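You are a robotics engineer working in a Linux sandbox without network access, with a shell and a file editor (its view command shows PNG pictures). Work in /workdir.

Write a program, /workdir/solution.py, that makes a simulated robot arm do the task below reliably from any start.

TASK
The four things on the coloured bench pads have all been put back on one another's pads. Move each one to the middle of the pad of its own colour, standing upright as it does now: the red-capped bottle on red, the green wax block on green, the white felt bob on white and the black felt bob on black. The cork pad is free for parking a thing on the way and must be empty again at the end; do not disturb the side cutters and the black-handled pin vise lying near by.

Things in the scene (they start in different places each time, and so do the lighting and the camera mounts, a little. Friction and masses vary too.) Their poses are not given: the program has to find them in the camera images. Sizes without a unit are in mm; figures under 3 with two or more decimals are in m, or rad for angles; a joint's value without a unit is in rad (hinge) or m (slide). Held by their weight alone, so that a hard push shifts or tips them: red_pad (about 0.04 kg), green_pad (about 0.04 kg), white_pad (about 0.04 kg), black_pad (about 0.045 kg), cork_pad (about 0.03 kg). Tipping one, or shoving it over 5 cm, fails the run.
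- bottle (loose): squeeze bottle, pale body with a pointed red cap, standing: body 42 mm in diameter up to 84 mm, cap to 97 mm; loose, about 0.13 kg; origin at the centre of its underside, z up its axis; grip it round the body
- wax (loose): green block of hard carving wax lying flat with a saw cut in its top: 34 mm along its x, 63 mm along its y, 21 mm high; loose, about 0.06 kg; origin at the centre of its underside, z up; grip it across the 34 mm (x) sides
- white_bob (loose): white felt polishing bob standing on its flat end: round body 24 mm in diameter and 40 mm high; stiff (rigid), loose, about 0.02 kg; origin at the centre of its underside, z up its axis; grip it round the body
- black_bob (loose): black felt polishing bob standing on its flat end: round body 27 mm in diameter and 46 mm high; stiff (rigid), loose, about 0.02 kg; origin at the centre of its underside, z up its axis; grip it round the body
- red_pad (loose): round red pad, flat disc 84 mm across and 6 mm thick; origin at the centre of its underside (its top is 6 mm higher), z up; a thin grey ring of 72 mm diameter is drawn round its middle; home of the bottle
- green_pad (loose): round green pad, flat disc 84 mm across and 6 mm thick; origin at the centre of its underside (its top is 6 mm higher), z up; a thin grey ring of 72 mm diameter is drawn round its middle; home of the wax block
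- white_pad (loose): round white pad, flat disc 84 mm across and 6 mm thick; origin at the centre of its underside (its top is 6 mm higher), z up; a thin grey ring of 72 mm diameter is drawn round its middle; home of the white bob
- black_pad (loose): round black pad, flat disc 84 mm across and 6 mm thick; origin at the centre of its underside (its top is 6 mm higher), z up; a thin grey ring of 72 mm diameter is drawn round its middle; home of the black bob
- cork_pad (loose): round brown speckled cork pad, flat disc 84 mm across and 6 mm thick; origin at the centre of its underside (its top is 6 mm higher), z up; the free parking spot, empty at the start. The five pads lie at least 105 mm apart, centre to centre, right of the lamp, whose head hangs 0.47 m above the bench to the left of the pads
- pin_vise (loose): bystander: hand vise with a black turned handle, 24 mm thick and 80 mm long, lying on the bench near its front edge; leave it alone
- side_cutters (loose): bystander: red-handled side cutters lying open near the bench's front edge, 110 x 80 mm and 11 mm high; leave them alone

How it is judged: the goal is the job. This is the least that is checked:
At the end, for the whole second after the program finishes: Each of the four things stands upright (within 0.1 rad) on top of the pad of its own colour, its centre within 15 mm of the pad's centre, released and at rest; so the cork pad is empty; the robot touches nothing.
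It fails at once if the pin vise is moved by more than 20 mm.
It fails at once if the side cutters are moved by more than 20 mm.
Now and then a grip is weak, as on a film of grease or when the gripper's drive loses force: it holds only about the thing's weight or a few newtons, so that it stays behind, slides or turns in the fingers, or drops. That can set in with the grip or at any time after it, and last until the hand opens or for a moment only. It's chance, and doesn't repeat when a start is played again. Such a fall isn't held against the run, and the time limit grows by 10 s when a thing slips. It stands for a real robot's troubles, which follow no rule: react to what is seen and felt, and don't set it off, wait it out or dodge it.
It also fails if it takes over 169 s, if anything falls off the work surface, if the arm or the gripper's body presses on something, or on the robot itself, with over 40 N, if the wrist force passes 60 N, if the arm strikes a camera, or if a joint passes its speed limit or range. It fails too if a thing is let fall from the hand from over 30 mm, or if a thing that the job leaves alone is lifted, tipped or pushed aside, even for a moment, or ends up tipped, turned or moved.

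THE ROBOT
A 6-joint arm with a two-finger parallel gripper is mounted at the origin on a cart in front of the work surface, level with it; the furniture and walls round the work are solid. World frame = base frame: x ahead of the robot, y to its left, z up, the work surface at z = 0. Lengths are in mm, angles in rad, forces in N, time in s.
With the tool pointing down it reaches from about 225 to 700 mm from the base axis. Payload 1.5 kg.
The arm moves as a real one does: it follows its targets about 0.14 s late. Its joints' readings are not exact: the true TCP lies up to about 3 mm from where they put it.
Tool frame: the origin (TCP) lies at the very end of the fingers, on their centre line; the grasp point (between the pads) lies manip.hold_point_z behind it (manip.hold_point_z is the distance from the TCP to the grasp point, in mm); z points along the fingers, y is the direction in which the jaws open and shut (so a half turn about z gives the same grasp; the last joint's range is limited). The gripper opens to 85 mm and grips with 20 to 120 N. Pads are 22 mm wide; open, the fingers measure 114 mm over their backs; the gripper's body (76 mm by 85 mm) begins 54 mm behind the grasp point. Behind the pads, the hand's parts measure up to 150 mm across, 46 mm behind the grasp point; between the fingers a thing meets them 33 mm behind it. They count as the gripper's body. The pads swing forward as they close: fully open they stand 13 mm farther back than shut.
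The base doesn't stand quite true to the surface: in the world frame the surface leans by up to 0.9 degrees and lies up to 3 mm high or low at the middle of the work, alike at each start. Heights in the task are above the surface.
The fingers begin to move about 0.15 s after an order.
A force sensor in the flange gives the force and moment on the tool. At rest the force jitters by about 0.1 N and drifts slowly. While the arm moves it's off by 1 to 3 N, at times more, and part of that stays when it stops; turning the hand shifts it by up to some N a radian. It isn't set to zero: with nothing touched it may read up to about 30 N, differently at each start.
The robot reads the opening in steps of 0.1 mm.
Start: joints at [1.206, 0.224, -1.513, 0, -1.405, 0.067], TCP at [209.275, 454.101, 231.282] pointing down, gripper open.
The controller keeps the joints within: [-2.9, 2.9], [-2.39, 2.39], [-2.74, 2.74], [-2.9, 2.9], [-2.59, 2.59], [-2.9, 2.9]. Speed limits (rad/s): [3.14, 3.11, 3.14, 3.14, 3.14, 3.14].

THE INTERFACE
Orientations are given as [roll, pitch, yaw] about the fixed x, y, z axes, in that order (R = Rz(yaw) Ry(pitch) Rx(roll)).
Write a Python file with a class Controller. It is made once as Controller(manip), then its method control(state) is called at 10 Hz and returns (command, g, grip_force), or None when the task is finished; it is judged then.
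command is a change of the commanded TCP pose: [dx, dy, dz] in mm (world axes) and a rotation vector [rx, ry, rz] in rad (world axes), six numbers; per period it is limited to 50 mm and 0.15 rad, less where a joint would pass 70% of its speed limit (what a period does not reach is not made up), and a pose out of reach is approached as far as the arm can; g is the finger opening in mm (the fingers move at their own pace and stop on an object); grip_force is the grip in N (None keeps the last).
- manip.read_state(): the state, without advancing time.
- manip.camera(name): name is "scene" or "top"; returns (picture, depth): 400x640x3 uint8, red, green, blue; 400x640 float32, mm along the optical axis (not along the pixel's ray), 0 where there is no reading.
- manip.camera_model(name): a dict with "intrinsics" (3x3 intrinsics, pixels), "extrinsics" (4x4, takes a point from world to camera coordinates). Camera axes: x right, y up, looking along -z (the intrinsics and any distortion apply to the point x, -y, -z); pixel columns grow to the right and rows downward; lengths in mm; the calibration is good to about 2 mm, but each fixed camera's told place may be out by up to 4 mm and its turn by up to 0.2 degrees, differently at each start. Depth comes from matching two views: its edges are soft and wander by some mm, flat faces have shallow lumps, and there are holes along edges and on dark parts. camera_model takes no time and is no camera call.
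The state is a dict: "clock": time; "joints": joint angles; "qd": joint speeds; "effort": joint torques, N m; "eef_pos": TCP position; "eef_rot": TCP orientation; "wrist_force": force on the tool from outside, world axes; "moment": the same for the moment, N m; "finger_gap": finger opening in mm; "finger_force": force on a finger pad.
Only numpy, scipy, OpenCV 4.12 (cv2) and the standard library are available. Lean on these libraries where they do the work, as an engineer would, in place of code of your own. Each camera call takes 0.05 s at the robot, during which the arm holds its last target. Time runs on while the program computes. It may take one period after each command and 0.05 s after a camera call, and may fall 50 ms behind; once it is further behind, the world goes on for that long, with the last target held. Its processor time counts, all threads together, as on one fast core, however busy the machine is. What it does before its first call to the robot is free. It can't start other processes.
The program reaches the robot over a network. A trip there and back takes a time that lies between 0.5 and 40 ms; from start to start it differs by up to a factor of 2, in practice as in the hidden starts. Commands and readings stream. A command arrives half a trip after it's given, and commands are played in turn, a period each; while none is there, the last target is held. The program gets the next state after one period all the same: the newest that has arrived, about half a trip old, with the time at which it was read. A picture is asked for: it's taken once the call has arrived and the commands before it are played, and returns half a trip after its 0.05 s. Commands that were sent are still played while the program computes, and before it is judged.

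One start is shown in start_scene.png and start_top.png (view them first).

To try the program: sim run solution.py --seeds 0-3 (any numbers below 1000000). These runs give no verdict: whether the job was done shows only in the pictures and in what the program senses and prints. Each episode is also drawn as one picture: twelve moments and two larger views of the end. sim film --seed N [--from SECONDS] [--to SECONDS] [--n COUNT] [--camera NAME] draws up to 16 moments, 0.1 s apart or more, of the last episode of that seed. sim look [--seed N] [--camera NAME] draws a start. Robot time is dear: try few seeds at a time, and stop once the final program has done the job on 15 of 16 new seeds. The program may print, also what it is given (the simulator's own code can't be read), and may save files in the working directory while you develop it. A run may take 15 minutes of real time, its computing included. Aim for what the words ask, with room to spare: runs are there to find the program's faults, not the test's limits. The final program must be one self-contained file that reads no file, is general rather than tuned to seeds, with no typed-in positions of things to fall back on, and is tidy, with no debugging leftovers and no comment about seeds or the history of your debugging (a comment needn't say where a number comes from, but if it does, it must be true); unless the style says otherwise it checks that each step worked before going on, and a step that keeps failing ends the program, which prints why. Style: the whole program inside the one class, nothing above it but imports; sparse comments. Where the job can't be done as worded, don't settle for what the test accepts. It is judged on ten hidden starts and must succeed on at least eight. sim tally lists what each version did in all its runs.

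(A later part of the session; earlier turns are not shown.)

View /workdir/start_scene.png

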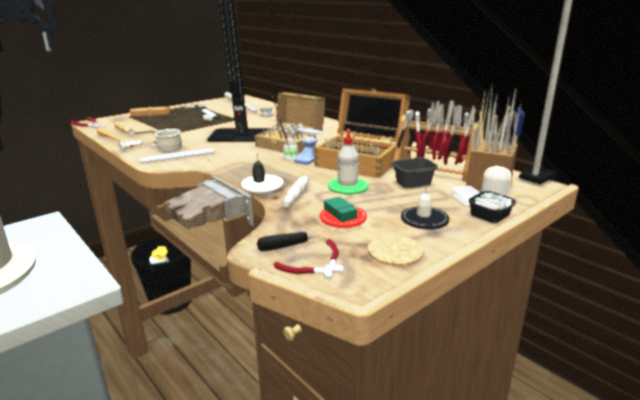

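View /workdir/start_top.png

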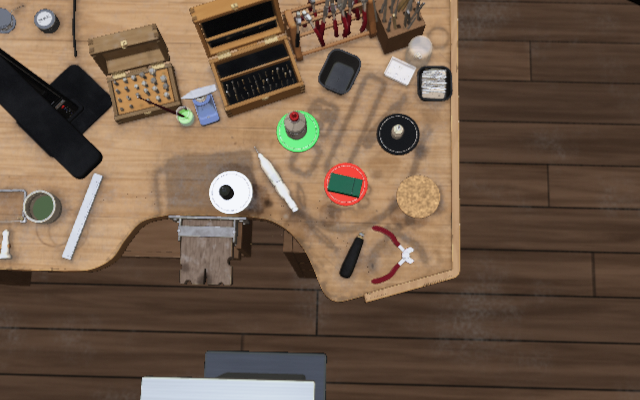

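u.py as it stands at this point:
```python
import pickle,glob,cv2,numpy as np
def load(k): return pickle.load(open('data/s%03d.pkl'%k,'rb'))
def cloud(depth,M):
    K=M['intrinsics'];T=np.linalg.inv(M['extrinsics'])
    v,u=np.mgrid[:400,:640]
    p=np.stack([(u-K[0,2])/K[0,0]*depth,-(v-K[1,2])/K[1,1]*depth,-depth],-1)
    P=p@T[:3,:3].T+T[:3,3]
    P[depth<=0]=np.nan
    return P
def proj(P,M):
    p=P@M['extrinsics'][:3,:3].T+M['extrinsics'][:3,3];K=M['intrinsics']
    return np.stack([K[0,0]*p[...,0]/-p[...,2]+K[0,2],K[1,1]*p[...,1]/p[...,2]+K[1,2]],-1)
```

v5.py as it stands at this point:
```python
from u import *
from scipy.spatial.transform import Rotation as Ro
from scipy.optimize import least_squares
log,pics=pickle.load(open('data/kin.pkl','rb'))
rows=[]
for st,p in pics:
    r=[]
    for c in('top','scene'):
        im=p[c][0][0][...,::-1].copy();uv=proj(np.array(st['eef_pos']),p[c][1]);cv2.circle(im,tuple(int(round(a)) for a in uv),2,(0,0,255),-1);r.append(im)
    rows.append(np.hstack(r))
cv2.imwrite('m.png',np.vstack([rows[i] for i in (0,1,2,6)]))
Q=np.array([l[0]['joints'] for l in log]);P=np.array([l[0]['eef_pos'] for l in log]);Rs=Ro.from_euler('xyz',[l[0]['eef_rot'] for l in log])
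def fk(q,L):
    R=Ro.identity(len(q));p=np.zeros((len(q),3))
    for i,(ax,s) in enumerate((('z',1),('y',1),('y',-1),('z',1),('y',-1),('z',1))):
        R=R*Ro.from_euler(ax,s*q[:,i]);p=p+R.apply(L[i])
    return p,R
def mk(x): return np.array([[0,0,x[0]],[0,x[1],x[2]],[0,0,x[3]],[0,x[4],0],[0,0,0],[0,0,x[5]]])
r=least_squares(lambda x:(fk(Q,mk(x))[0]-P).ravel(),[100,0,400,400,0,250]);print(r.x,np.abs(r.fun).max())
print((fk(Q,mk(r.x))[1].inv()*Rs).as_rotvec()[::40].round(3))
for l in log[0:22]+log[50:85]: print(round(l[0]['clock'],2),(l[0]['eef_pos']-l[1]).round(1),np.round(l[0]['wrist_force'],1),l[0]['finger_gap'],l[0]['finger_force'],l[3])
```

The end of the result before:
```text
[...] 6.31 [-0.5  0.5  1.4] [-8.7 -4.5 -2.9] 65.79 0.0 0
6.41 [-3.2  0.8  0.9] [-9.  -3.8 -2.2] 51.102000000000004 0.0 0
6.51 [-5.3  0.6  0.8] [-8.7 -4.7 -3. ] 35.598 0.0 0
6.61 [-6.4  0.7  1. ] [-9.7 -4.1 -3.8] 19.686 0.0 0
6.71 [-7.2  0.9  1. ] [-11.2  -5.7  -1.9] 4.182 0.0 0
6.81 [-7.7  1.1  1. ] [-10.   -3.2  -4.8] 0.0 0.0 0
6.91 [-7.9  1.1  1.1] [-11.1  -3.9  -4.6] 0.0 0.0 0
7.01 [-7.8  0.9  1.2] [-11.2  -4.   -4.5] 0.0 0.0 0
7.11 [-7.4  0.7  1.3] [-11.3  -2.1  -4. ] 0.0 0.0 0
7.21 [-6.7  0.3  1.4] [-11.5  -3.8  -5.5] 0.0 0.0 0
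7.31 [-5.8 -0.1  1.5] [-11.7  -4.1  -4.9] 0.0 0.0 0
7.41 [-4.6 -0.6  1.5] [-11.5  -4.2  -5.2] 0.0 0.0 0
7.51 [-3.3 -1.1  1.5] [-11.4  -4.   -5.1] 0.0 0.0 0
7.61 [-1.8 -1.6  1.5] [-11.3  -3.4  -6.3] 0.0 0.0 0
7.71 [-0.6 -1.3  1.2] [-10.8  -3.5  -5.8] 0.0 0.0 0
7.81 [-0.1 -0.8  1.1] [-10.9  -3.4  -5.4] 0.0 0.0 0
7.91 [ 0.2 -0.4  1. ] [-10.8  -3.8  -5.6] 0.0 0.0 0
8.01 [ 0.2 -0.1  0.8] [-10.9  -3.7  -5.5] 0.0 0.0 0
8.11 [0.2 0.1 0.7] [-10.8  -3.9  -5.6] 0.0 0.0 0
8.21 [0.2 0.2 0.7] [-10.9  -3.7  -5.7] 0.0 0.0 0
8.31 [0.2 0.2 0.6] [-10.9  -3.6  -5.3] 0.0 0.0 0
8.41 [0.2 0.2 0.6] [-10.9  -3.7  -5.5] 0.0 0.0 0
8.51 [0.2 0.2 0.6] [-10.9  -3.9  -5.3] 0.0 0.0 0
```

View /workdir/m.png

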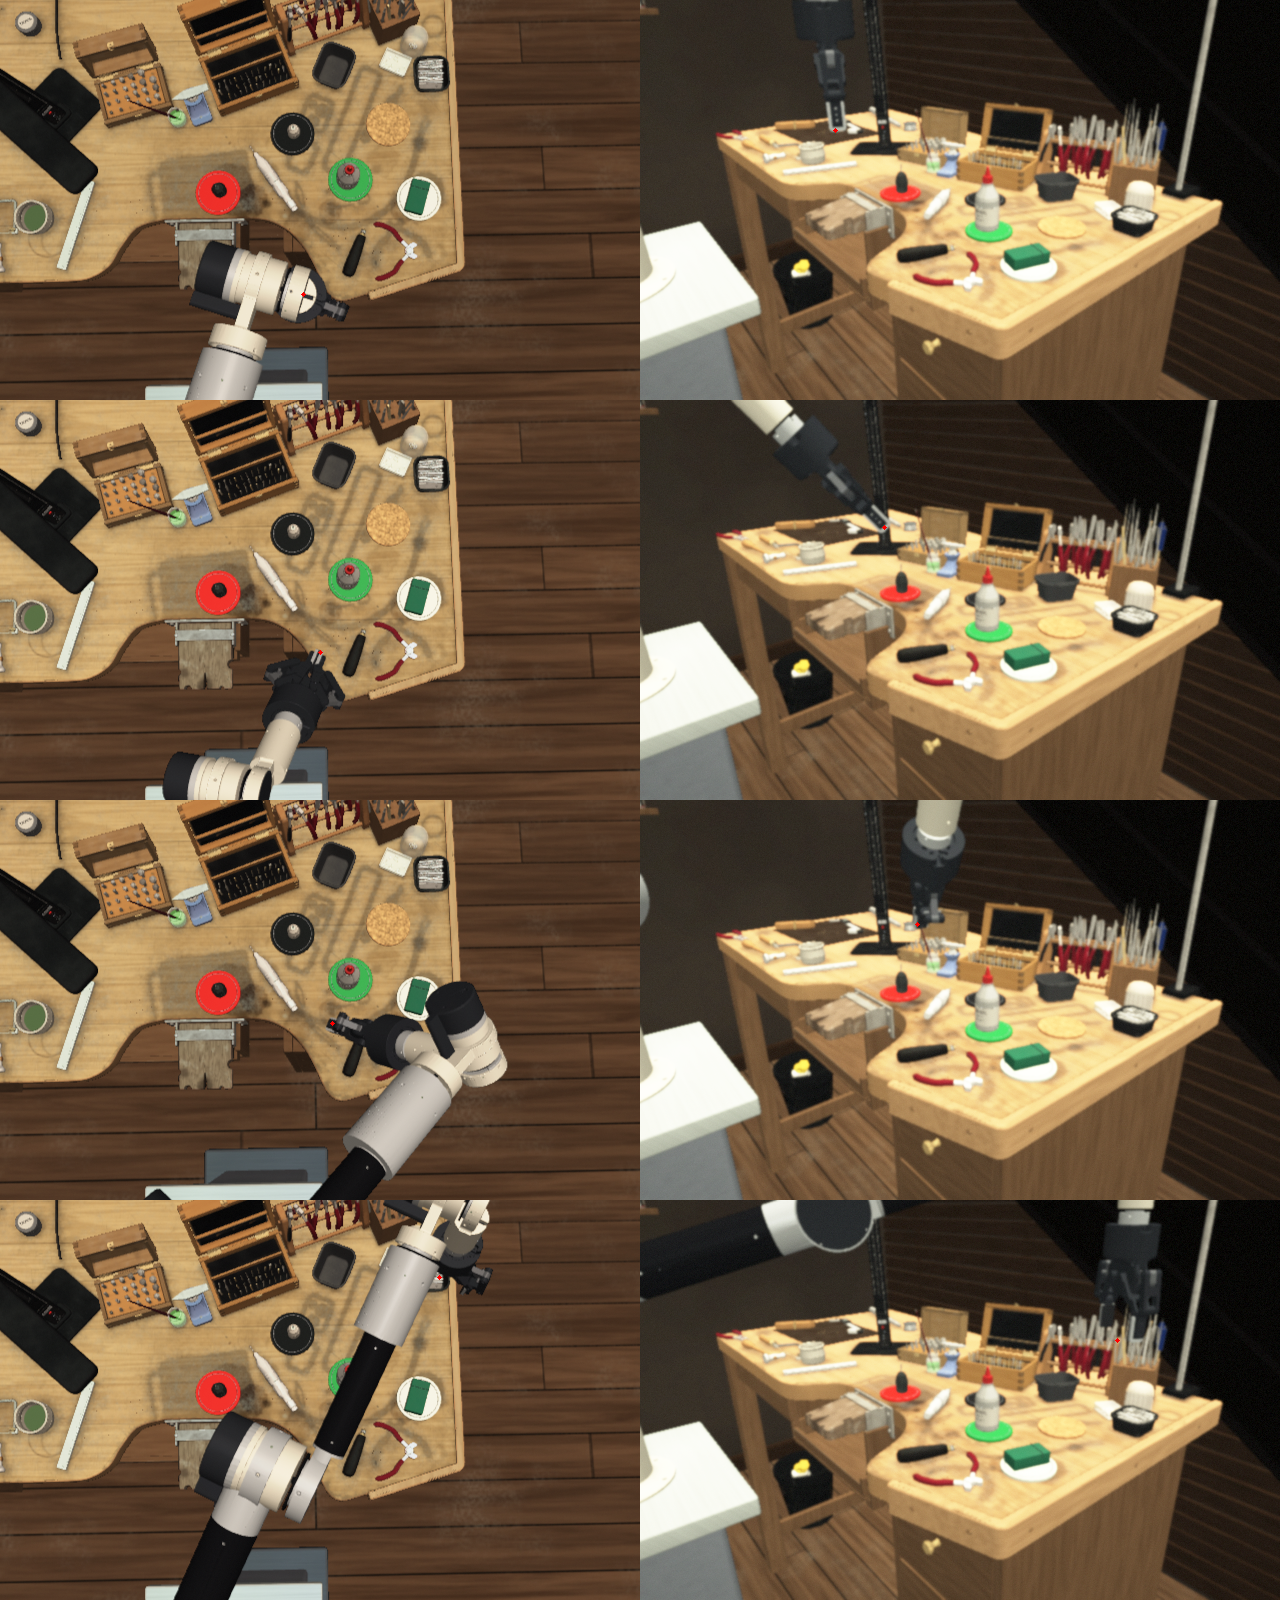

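```bash
cd /workdir; cat > v6.py <<'E'
from u import *
from scipy.spatial.transform import Rotation as Ro
log,pics=pickle.load(open('data/kin.pkl','rb'))
for k in range(4):
  d=load(k);P=cloud(d['top'][0][1],d['top_model']).reshape(-1,3);P=P[P[:,2]>300]
  L=P[(P[:,1]<260)&(P[:,0]>300)];print(len(L),np.percentile(L,[0,1,50,99,100],axis=0).round().T.tolist())
x=[261.58,12.6,357.35,425.45,-45.9,308.35]
L=np.array([[0,0,x[0]],[0,x[1],x[2]],[0,0,x[3]],[0,x[4],0],[0,0,0],[0,0,x[5]]])
A=[];B=[]
for st,p in pics:
    R=Ro.identity();o=np.zeros(3);F=[]
    for i,(ax,s) in enumerate((('z',1),('y',1),('y',-1),('z',1),('y',-1),('z',1))):
        R=R*Ro.from_euler(ax,s*st['joints'][i]);o=o+R.apply(L[i]);F.append((R,o))
    P=np.vstack([cloud(p[c][0][1],p[c][1]).reshape(-1,3) for c in('top','scene')]);P=P[(P[:,2]>140)]
    A.append(F[3][0].inv().apply(P-F[3][1]))
    B.append((st['finger_gap'],F[5][0].inv().apply(P-F[5][1])))
def plot(P,a,b,lo,hi):
    im=np.full((hi[1]-lo[1],hi[0]-lo[0],3),255,np.uint8)
    for g in range(-600,600,50):
        cv2.line(im,(g-lo[0],0),(g-lo[0],999),(200,200,255) if g else (0,0,255));cv2.line(im,(0,g-lo[1]),(999,g-lo[1]),(200,200,255) if g else (0,0,255))
    i=(P[:,b]-lo[1]).astype(int);j=(P[:,a]-lo[0]).astype(int);ok=(i>=0)&(j>=0)&(i<im.shape[0])&(j<im.shape[1]);im[i[ok],j[ok]]=0
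    return im
A=np.vstack(A);A=A[(abs(A[:,0])<80)&(abs(A[:,1]-50)<150)]
cut=lambda P:P[(abs(P[:,0])<70)&(abs(P[:,1])<100)]
Bo=cut(np.vstack([b for g,b in B if g>50]));Bc=cut(np.vstack([b for g,b in B if g<50]))
ims=[plot(A,1,2,(-100,-500),(200,100)),plot(A,0,2,(-100,-500),(100,100))]+[plot(b,a,2,(-100,-500),(100,100)) for b in(Bo,Bc) for a in (1,0)]
cv2.imwrite('m.png',cv2.resize(np.hstack(ims),None,fx=1.5,fy=1.5))
E
python3 v6.py
```

View /workdir/m.png

```text
4134 [[437.0, 440.0, 502.0, 587.0, 595.0], [116.0, 122.0, 193.0, 258.0, 260.0], [303.0, 432.0, 480.0, 484.0, 486.0]]
3756 [[434.0, 440.0, 507.0, 582.0, 593.0], [118.0, 125.0, 196.0, 252.0, 260.0], [353.0, 437.0, 478.0, 482.0, 484.0]]
3783 [[432.0, 436.0, 507.0, 581.0, 593.0], [114.0, 118.0, 191.0, 252.0, 260.0], [301.0, 390.0, 483.0, 487.0, 489.0]]
3567 [[430.0, 433.0, 489.0, 557.0, 581.0], [118.0, 122.0, 182.0, 236.0, 259.0], [301.0, 395.0, 478.0, 482.0, 484.0]]
```

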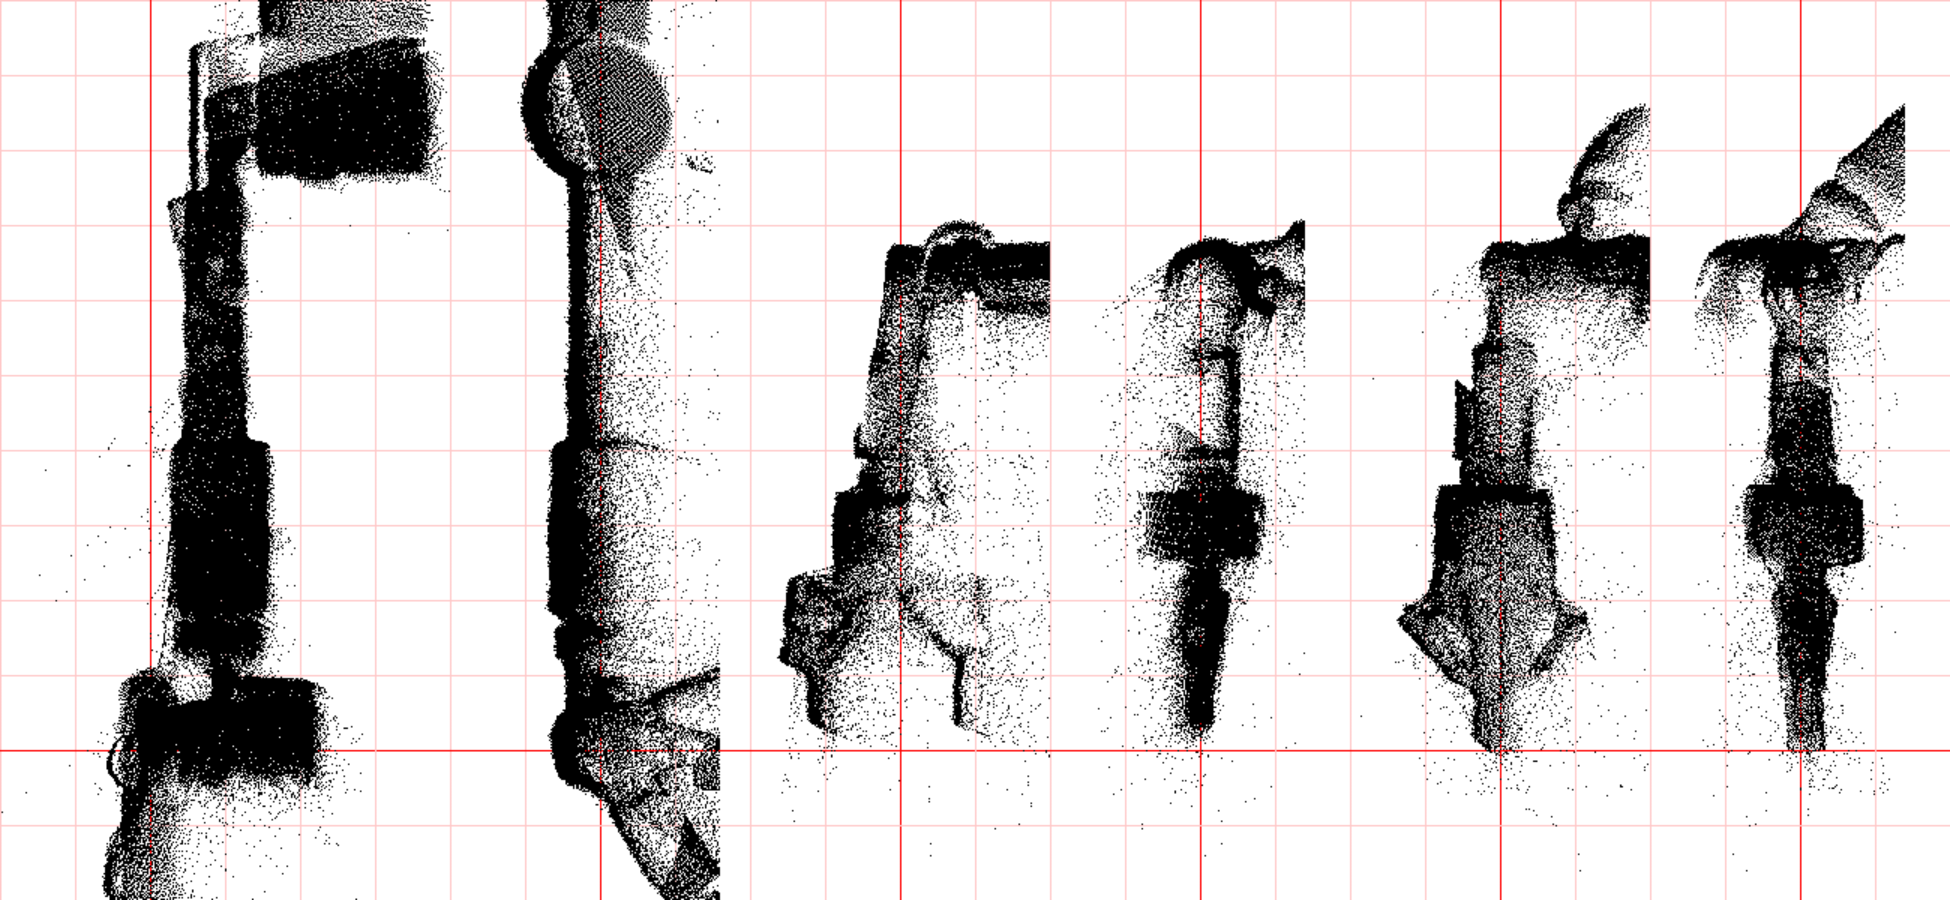

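```bash
cd /workdir; cat > v7.py <<'E'
from u import *
ims=[]
for k in range(12):
    d=load(k);a=np.array([x[1] for x in d['top']]);n=(a>0).sum(0);dep=a.sum(0)/np.maximum(n,1)
    z=cloud(dep,d['top_model'])[...,2]
    im=cv2.applyColorMap(np.uint8(np.clip(np.nan_to_num((z+5)/60),0,1)*255),cv2.COLORMAP_TURBO); im[np.isnan(z)]=255
    c=d['top'][0][0][...,::-1]
    e=cv2.Canny(cv2.resize(c,None,fx=2.5,fy=2.5,interpolation=2),80,160)
    im=cv2.resize(im,None,fx=2.5,fy=2.5,interpolation=0);im[e>0]=0
    ims.append(im[200:600,470:1130])
cv2.imwrite('m.png',np.vstack([np.hstack(ims[i:i+3]) for i in range(0,12,3)]))
o=[]
for k in (1,5,8,10):
  d=load(k)
  o.append(np.mean([x[0] for x in d['scene']],0).astype(np.uint8)[150:280,330:470,::-1])
cv2.imwrite('m2.png',cv2.resize(np.vstack([np.hstack(o[:2]),np.hstack(o[2:])]),None,fx=6,fy=6,interpolation=cv2.INTER_CUBIC))
E
python3 v7.py
```

View /workdir/m.png

View /workdir/m2.png

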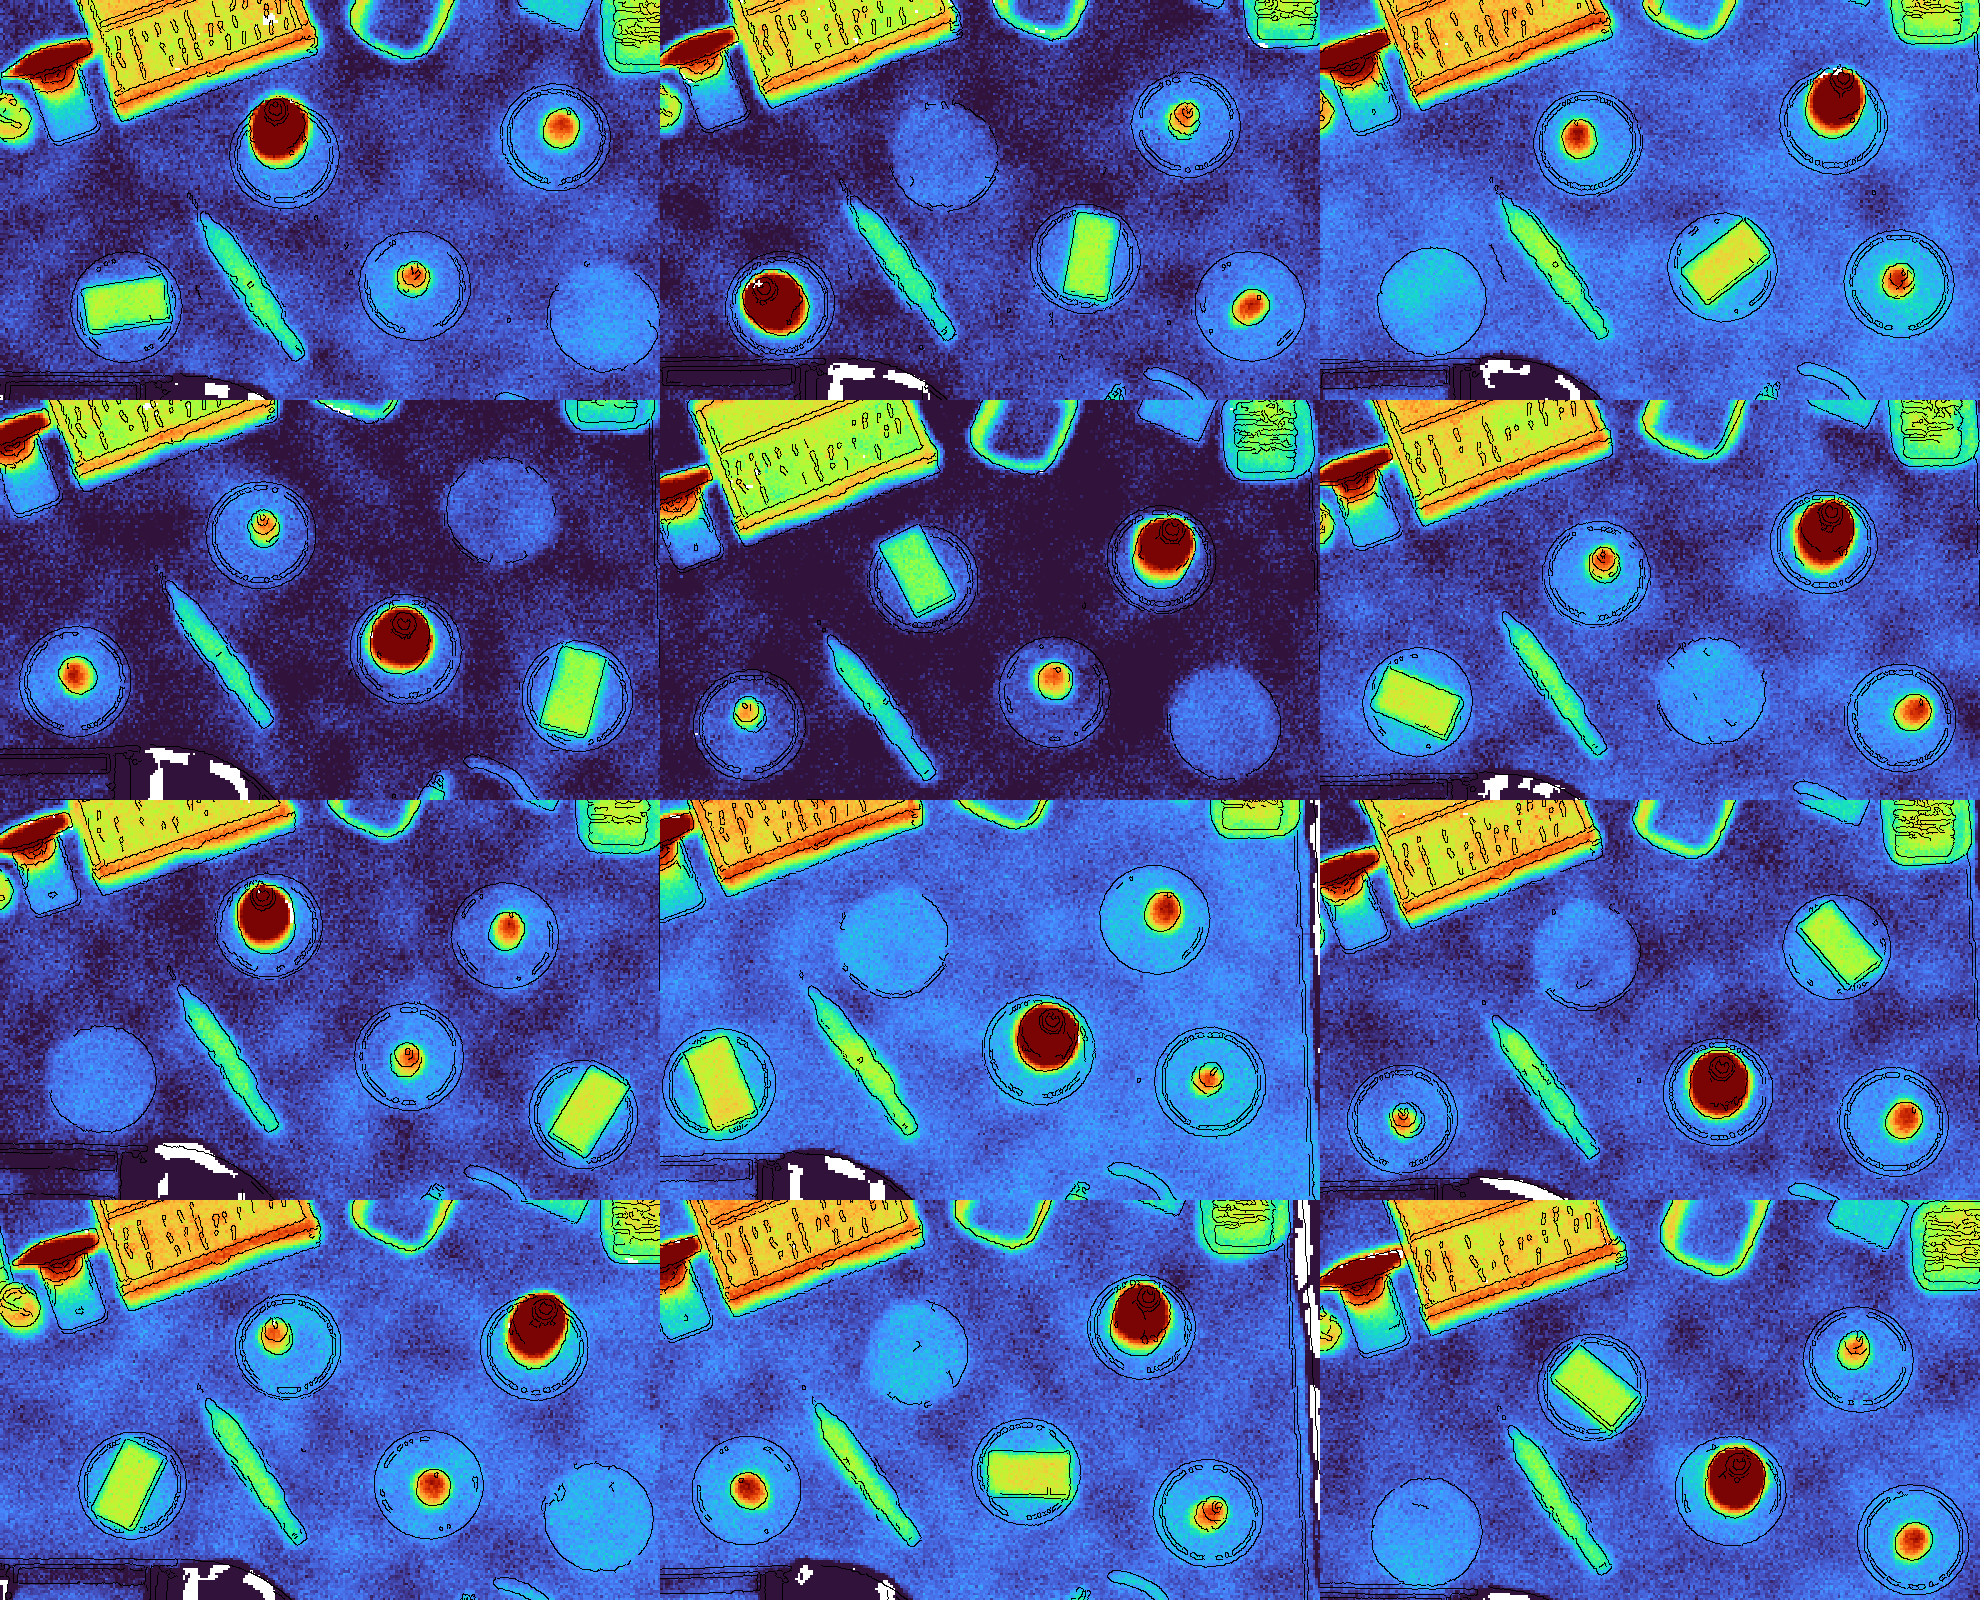

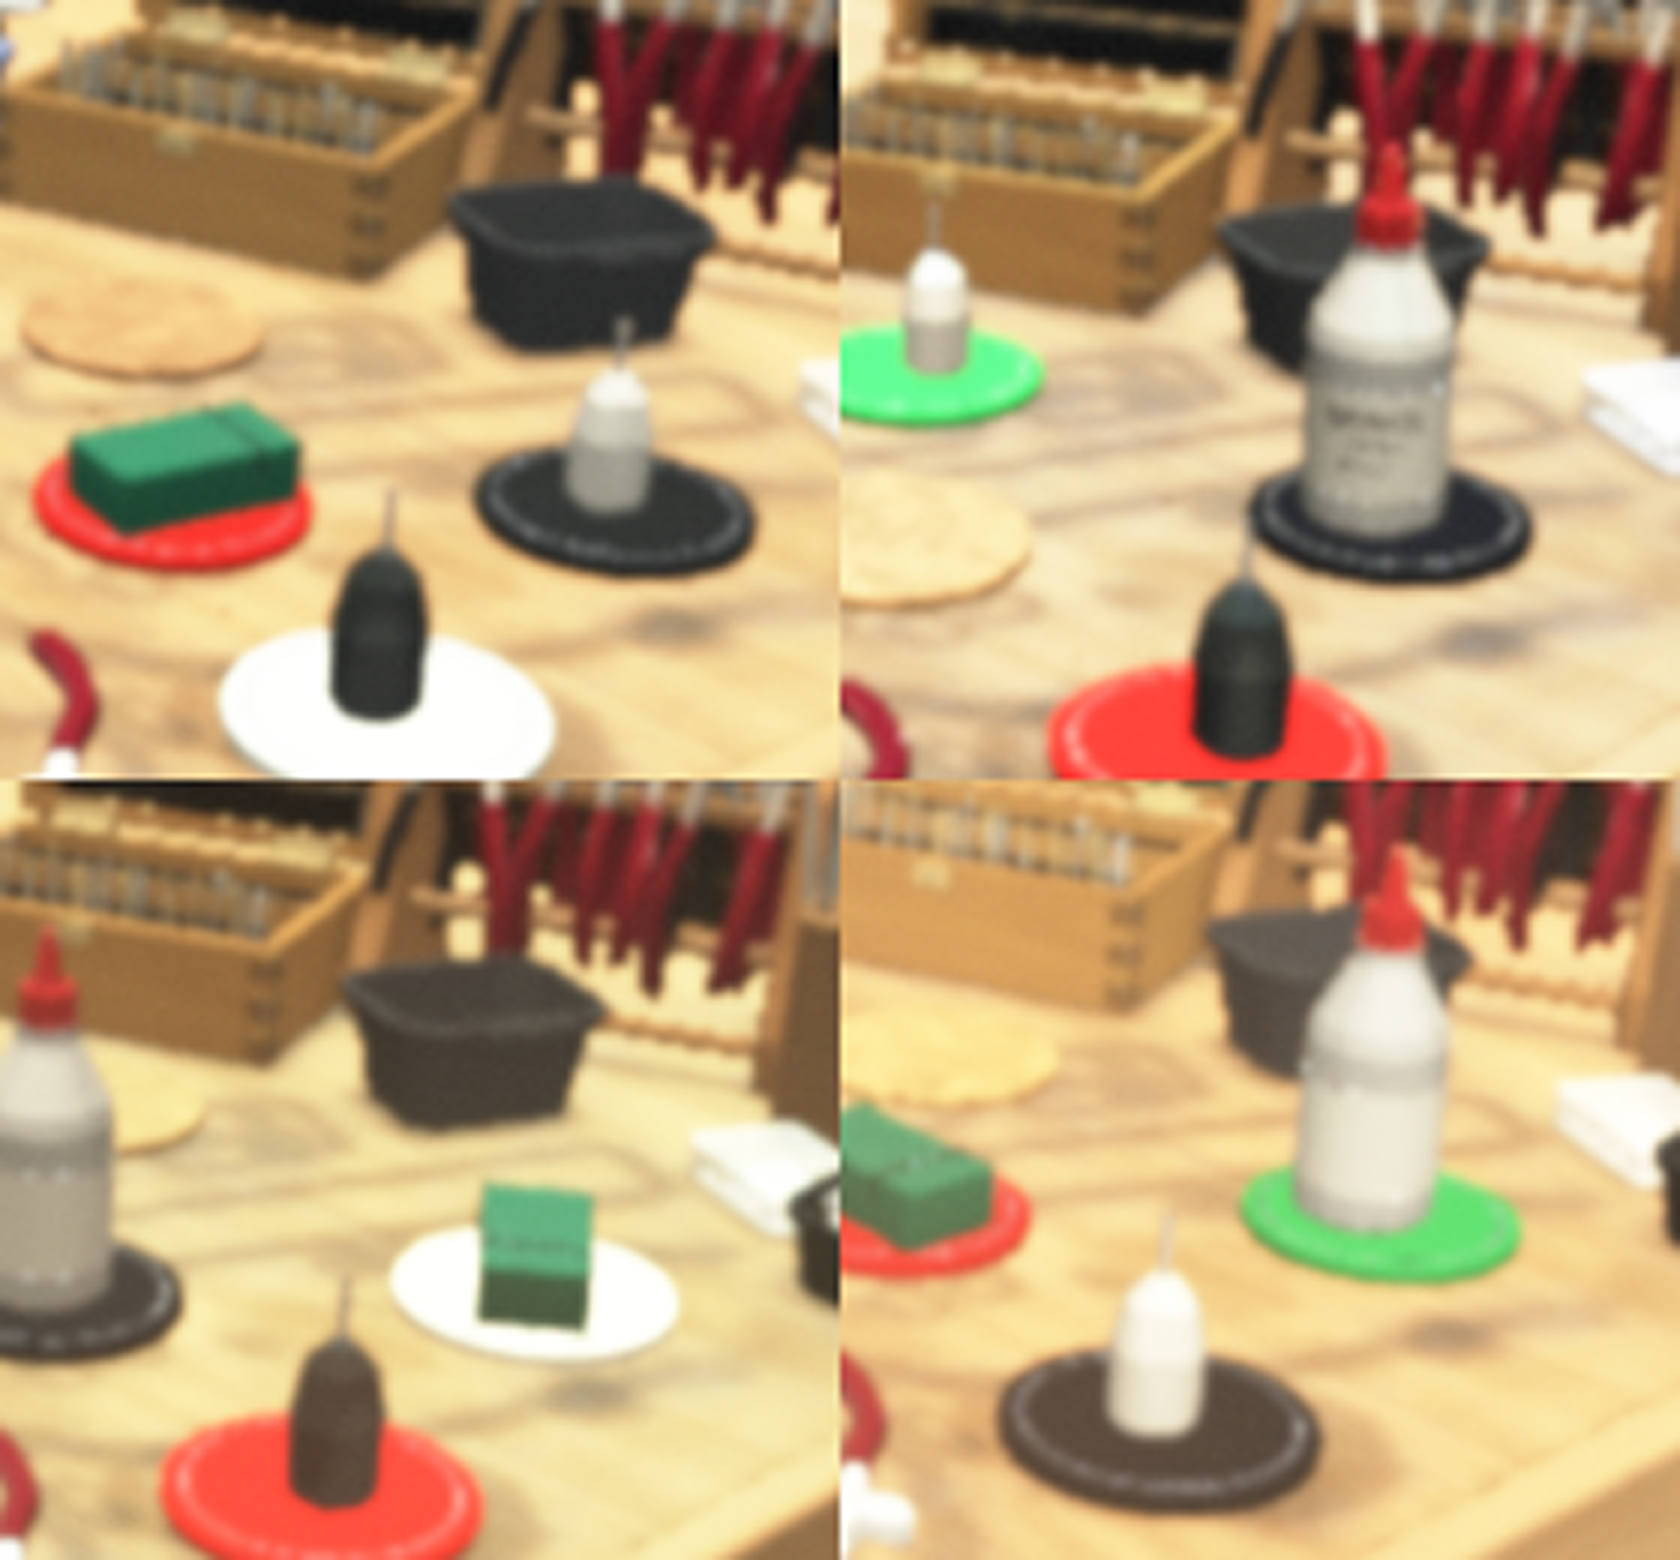

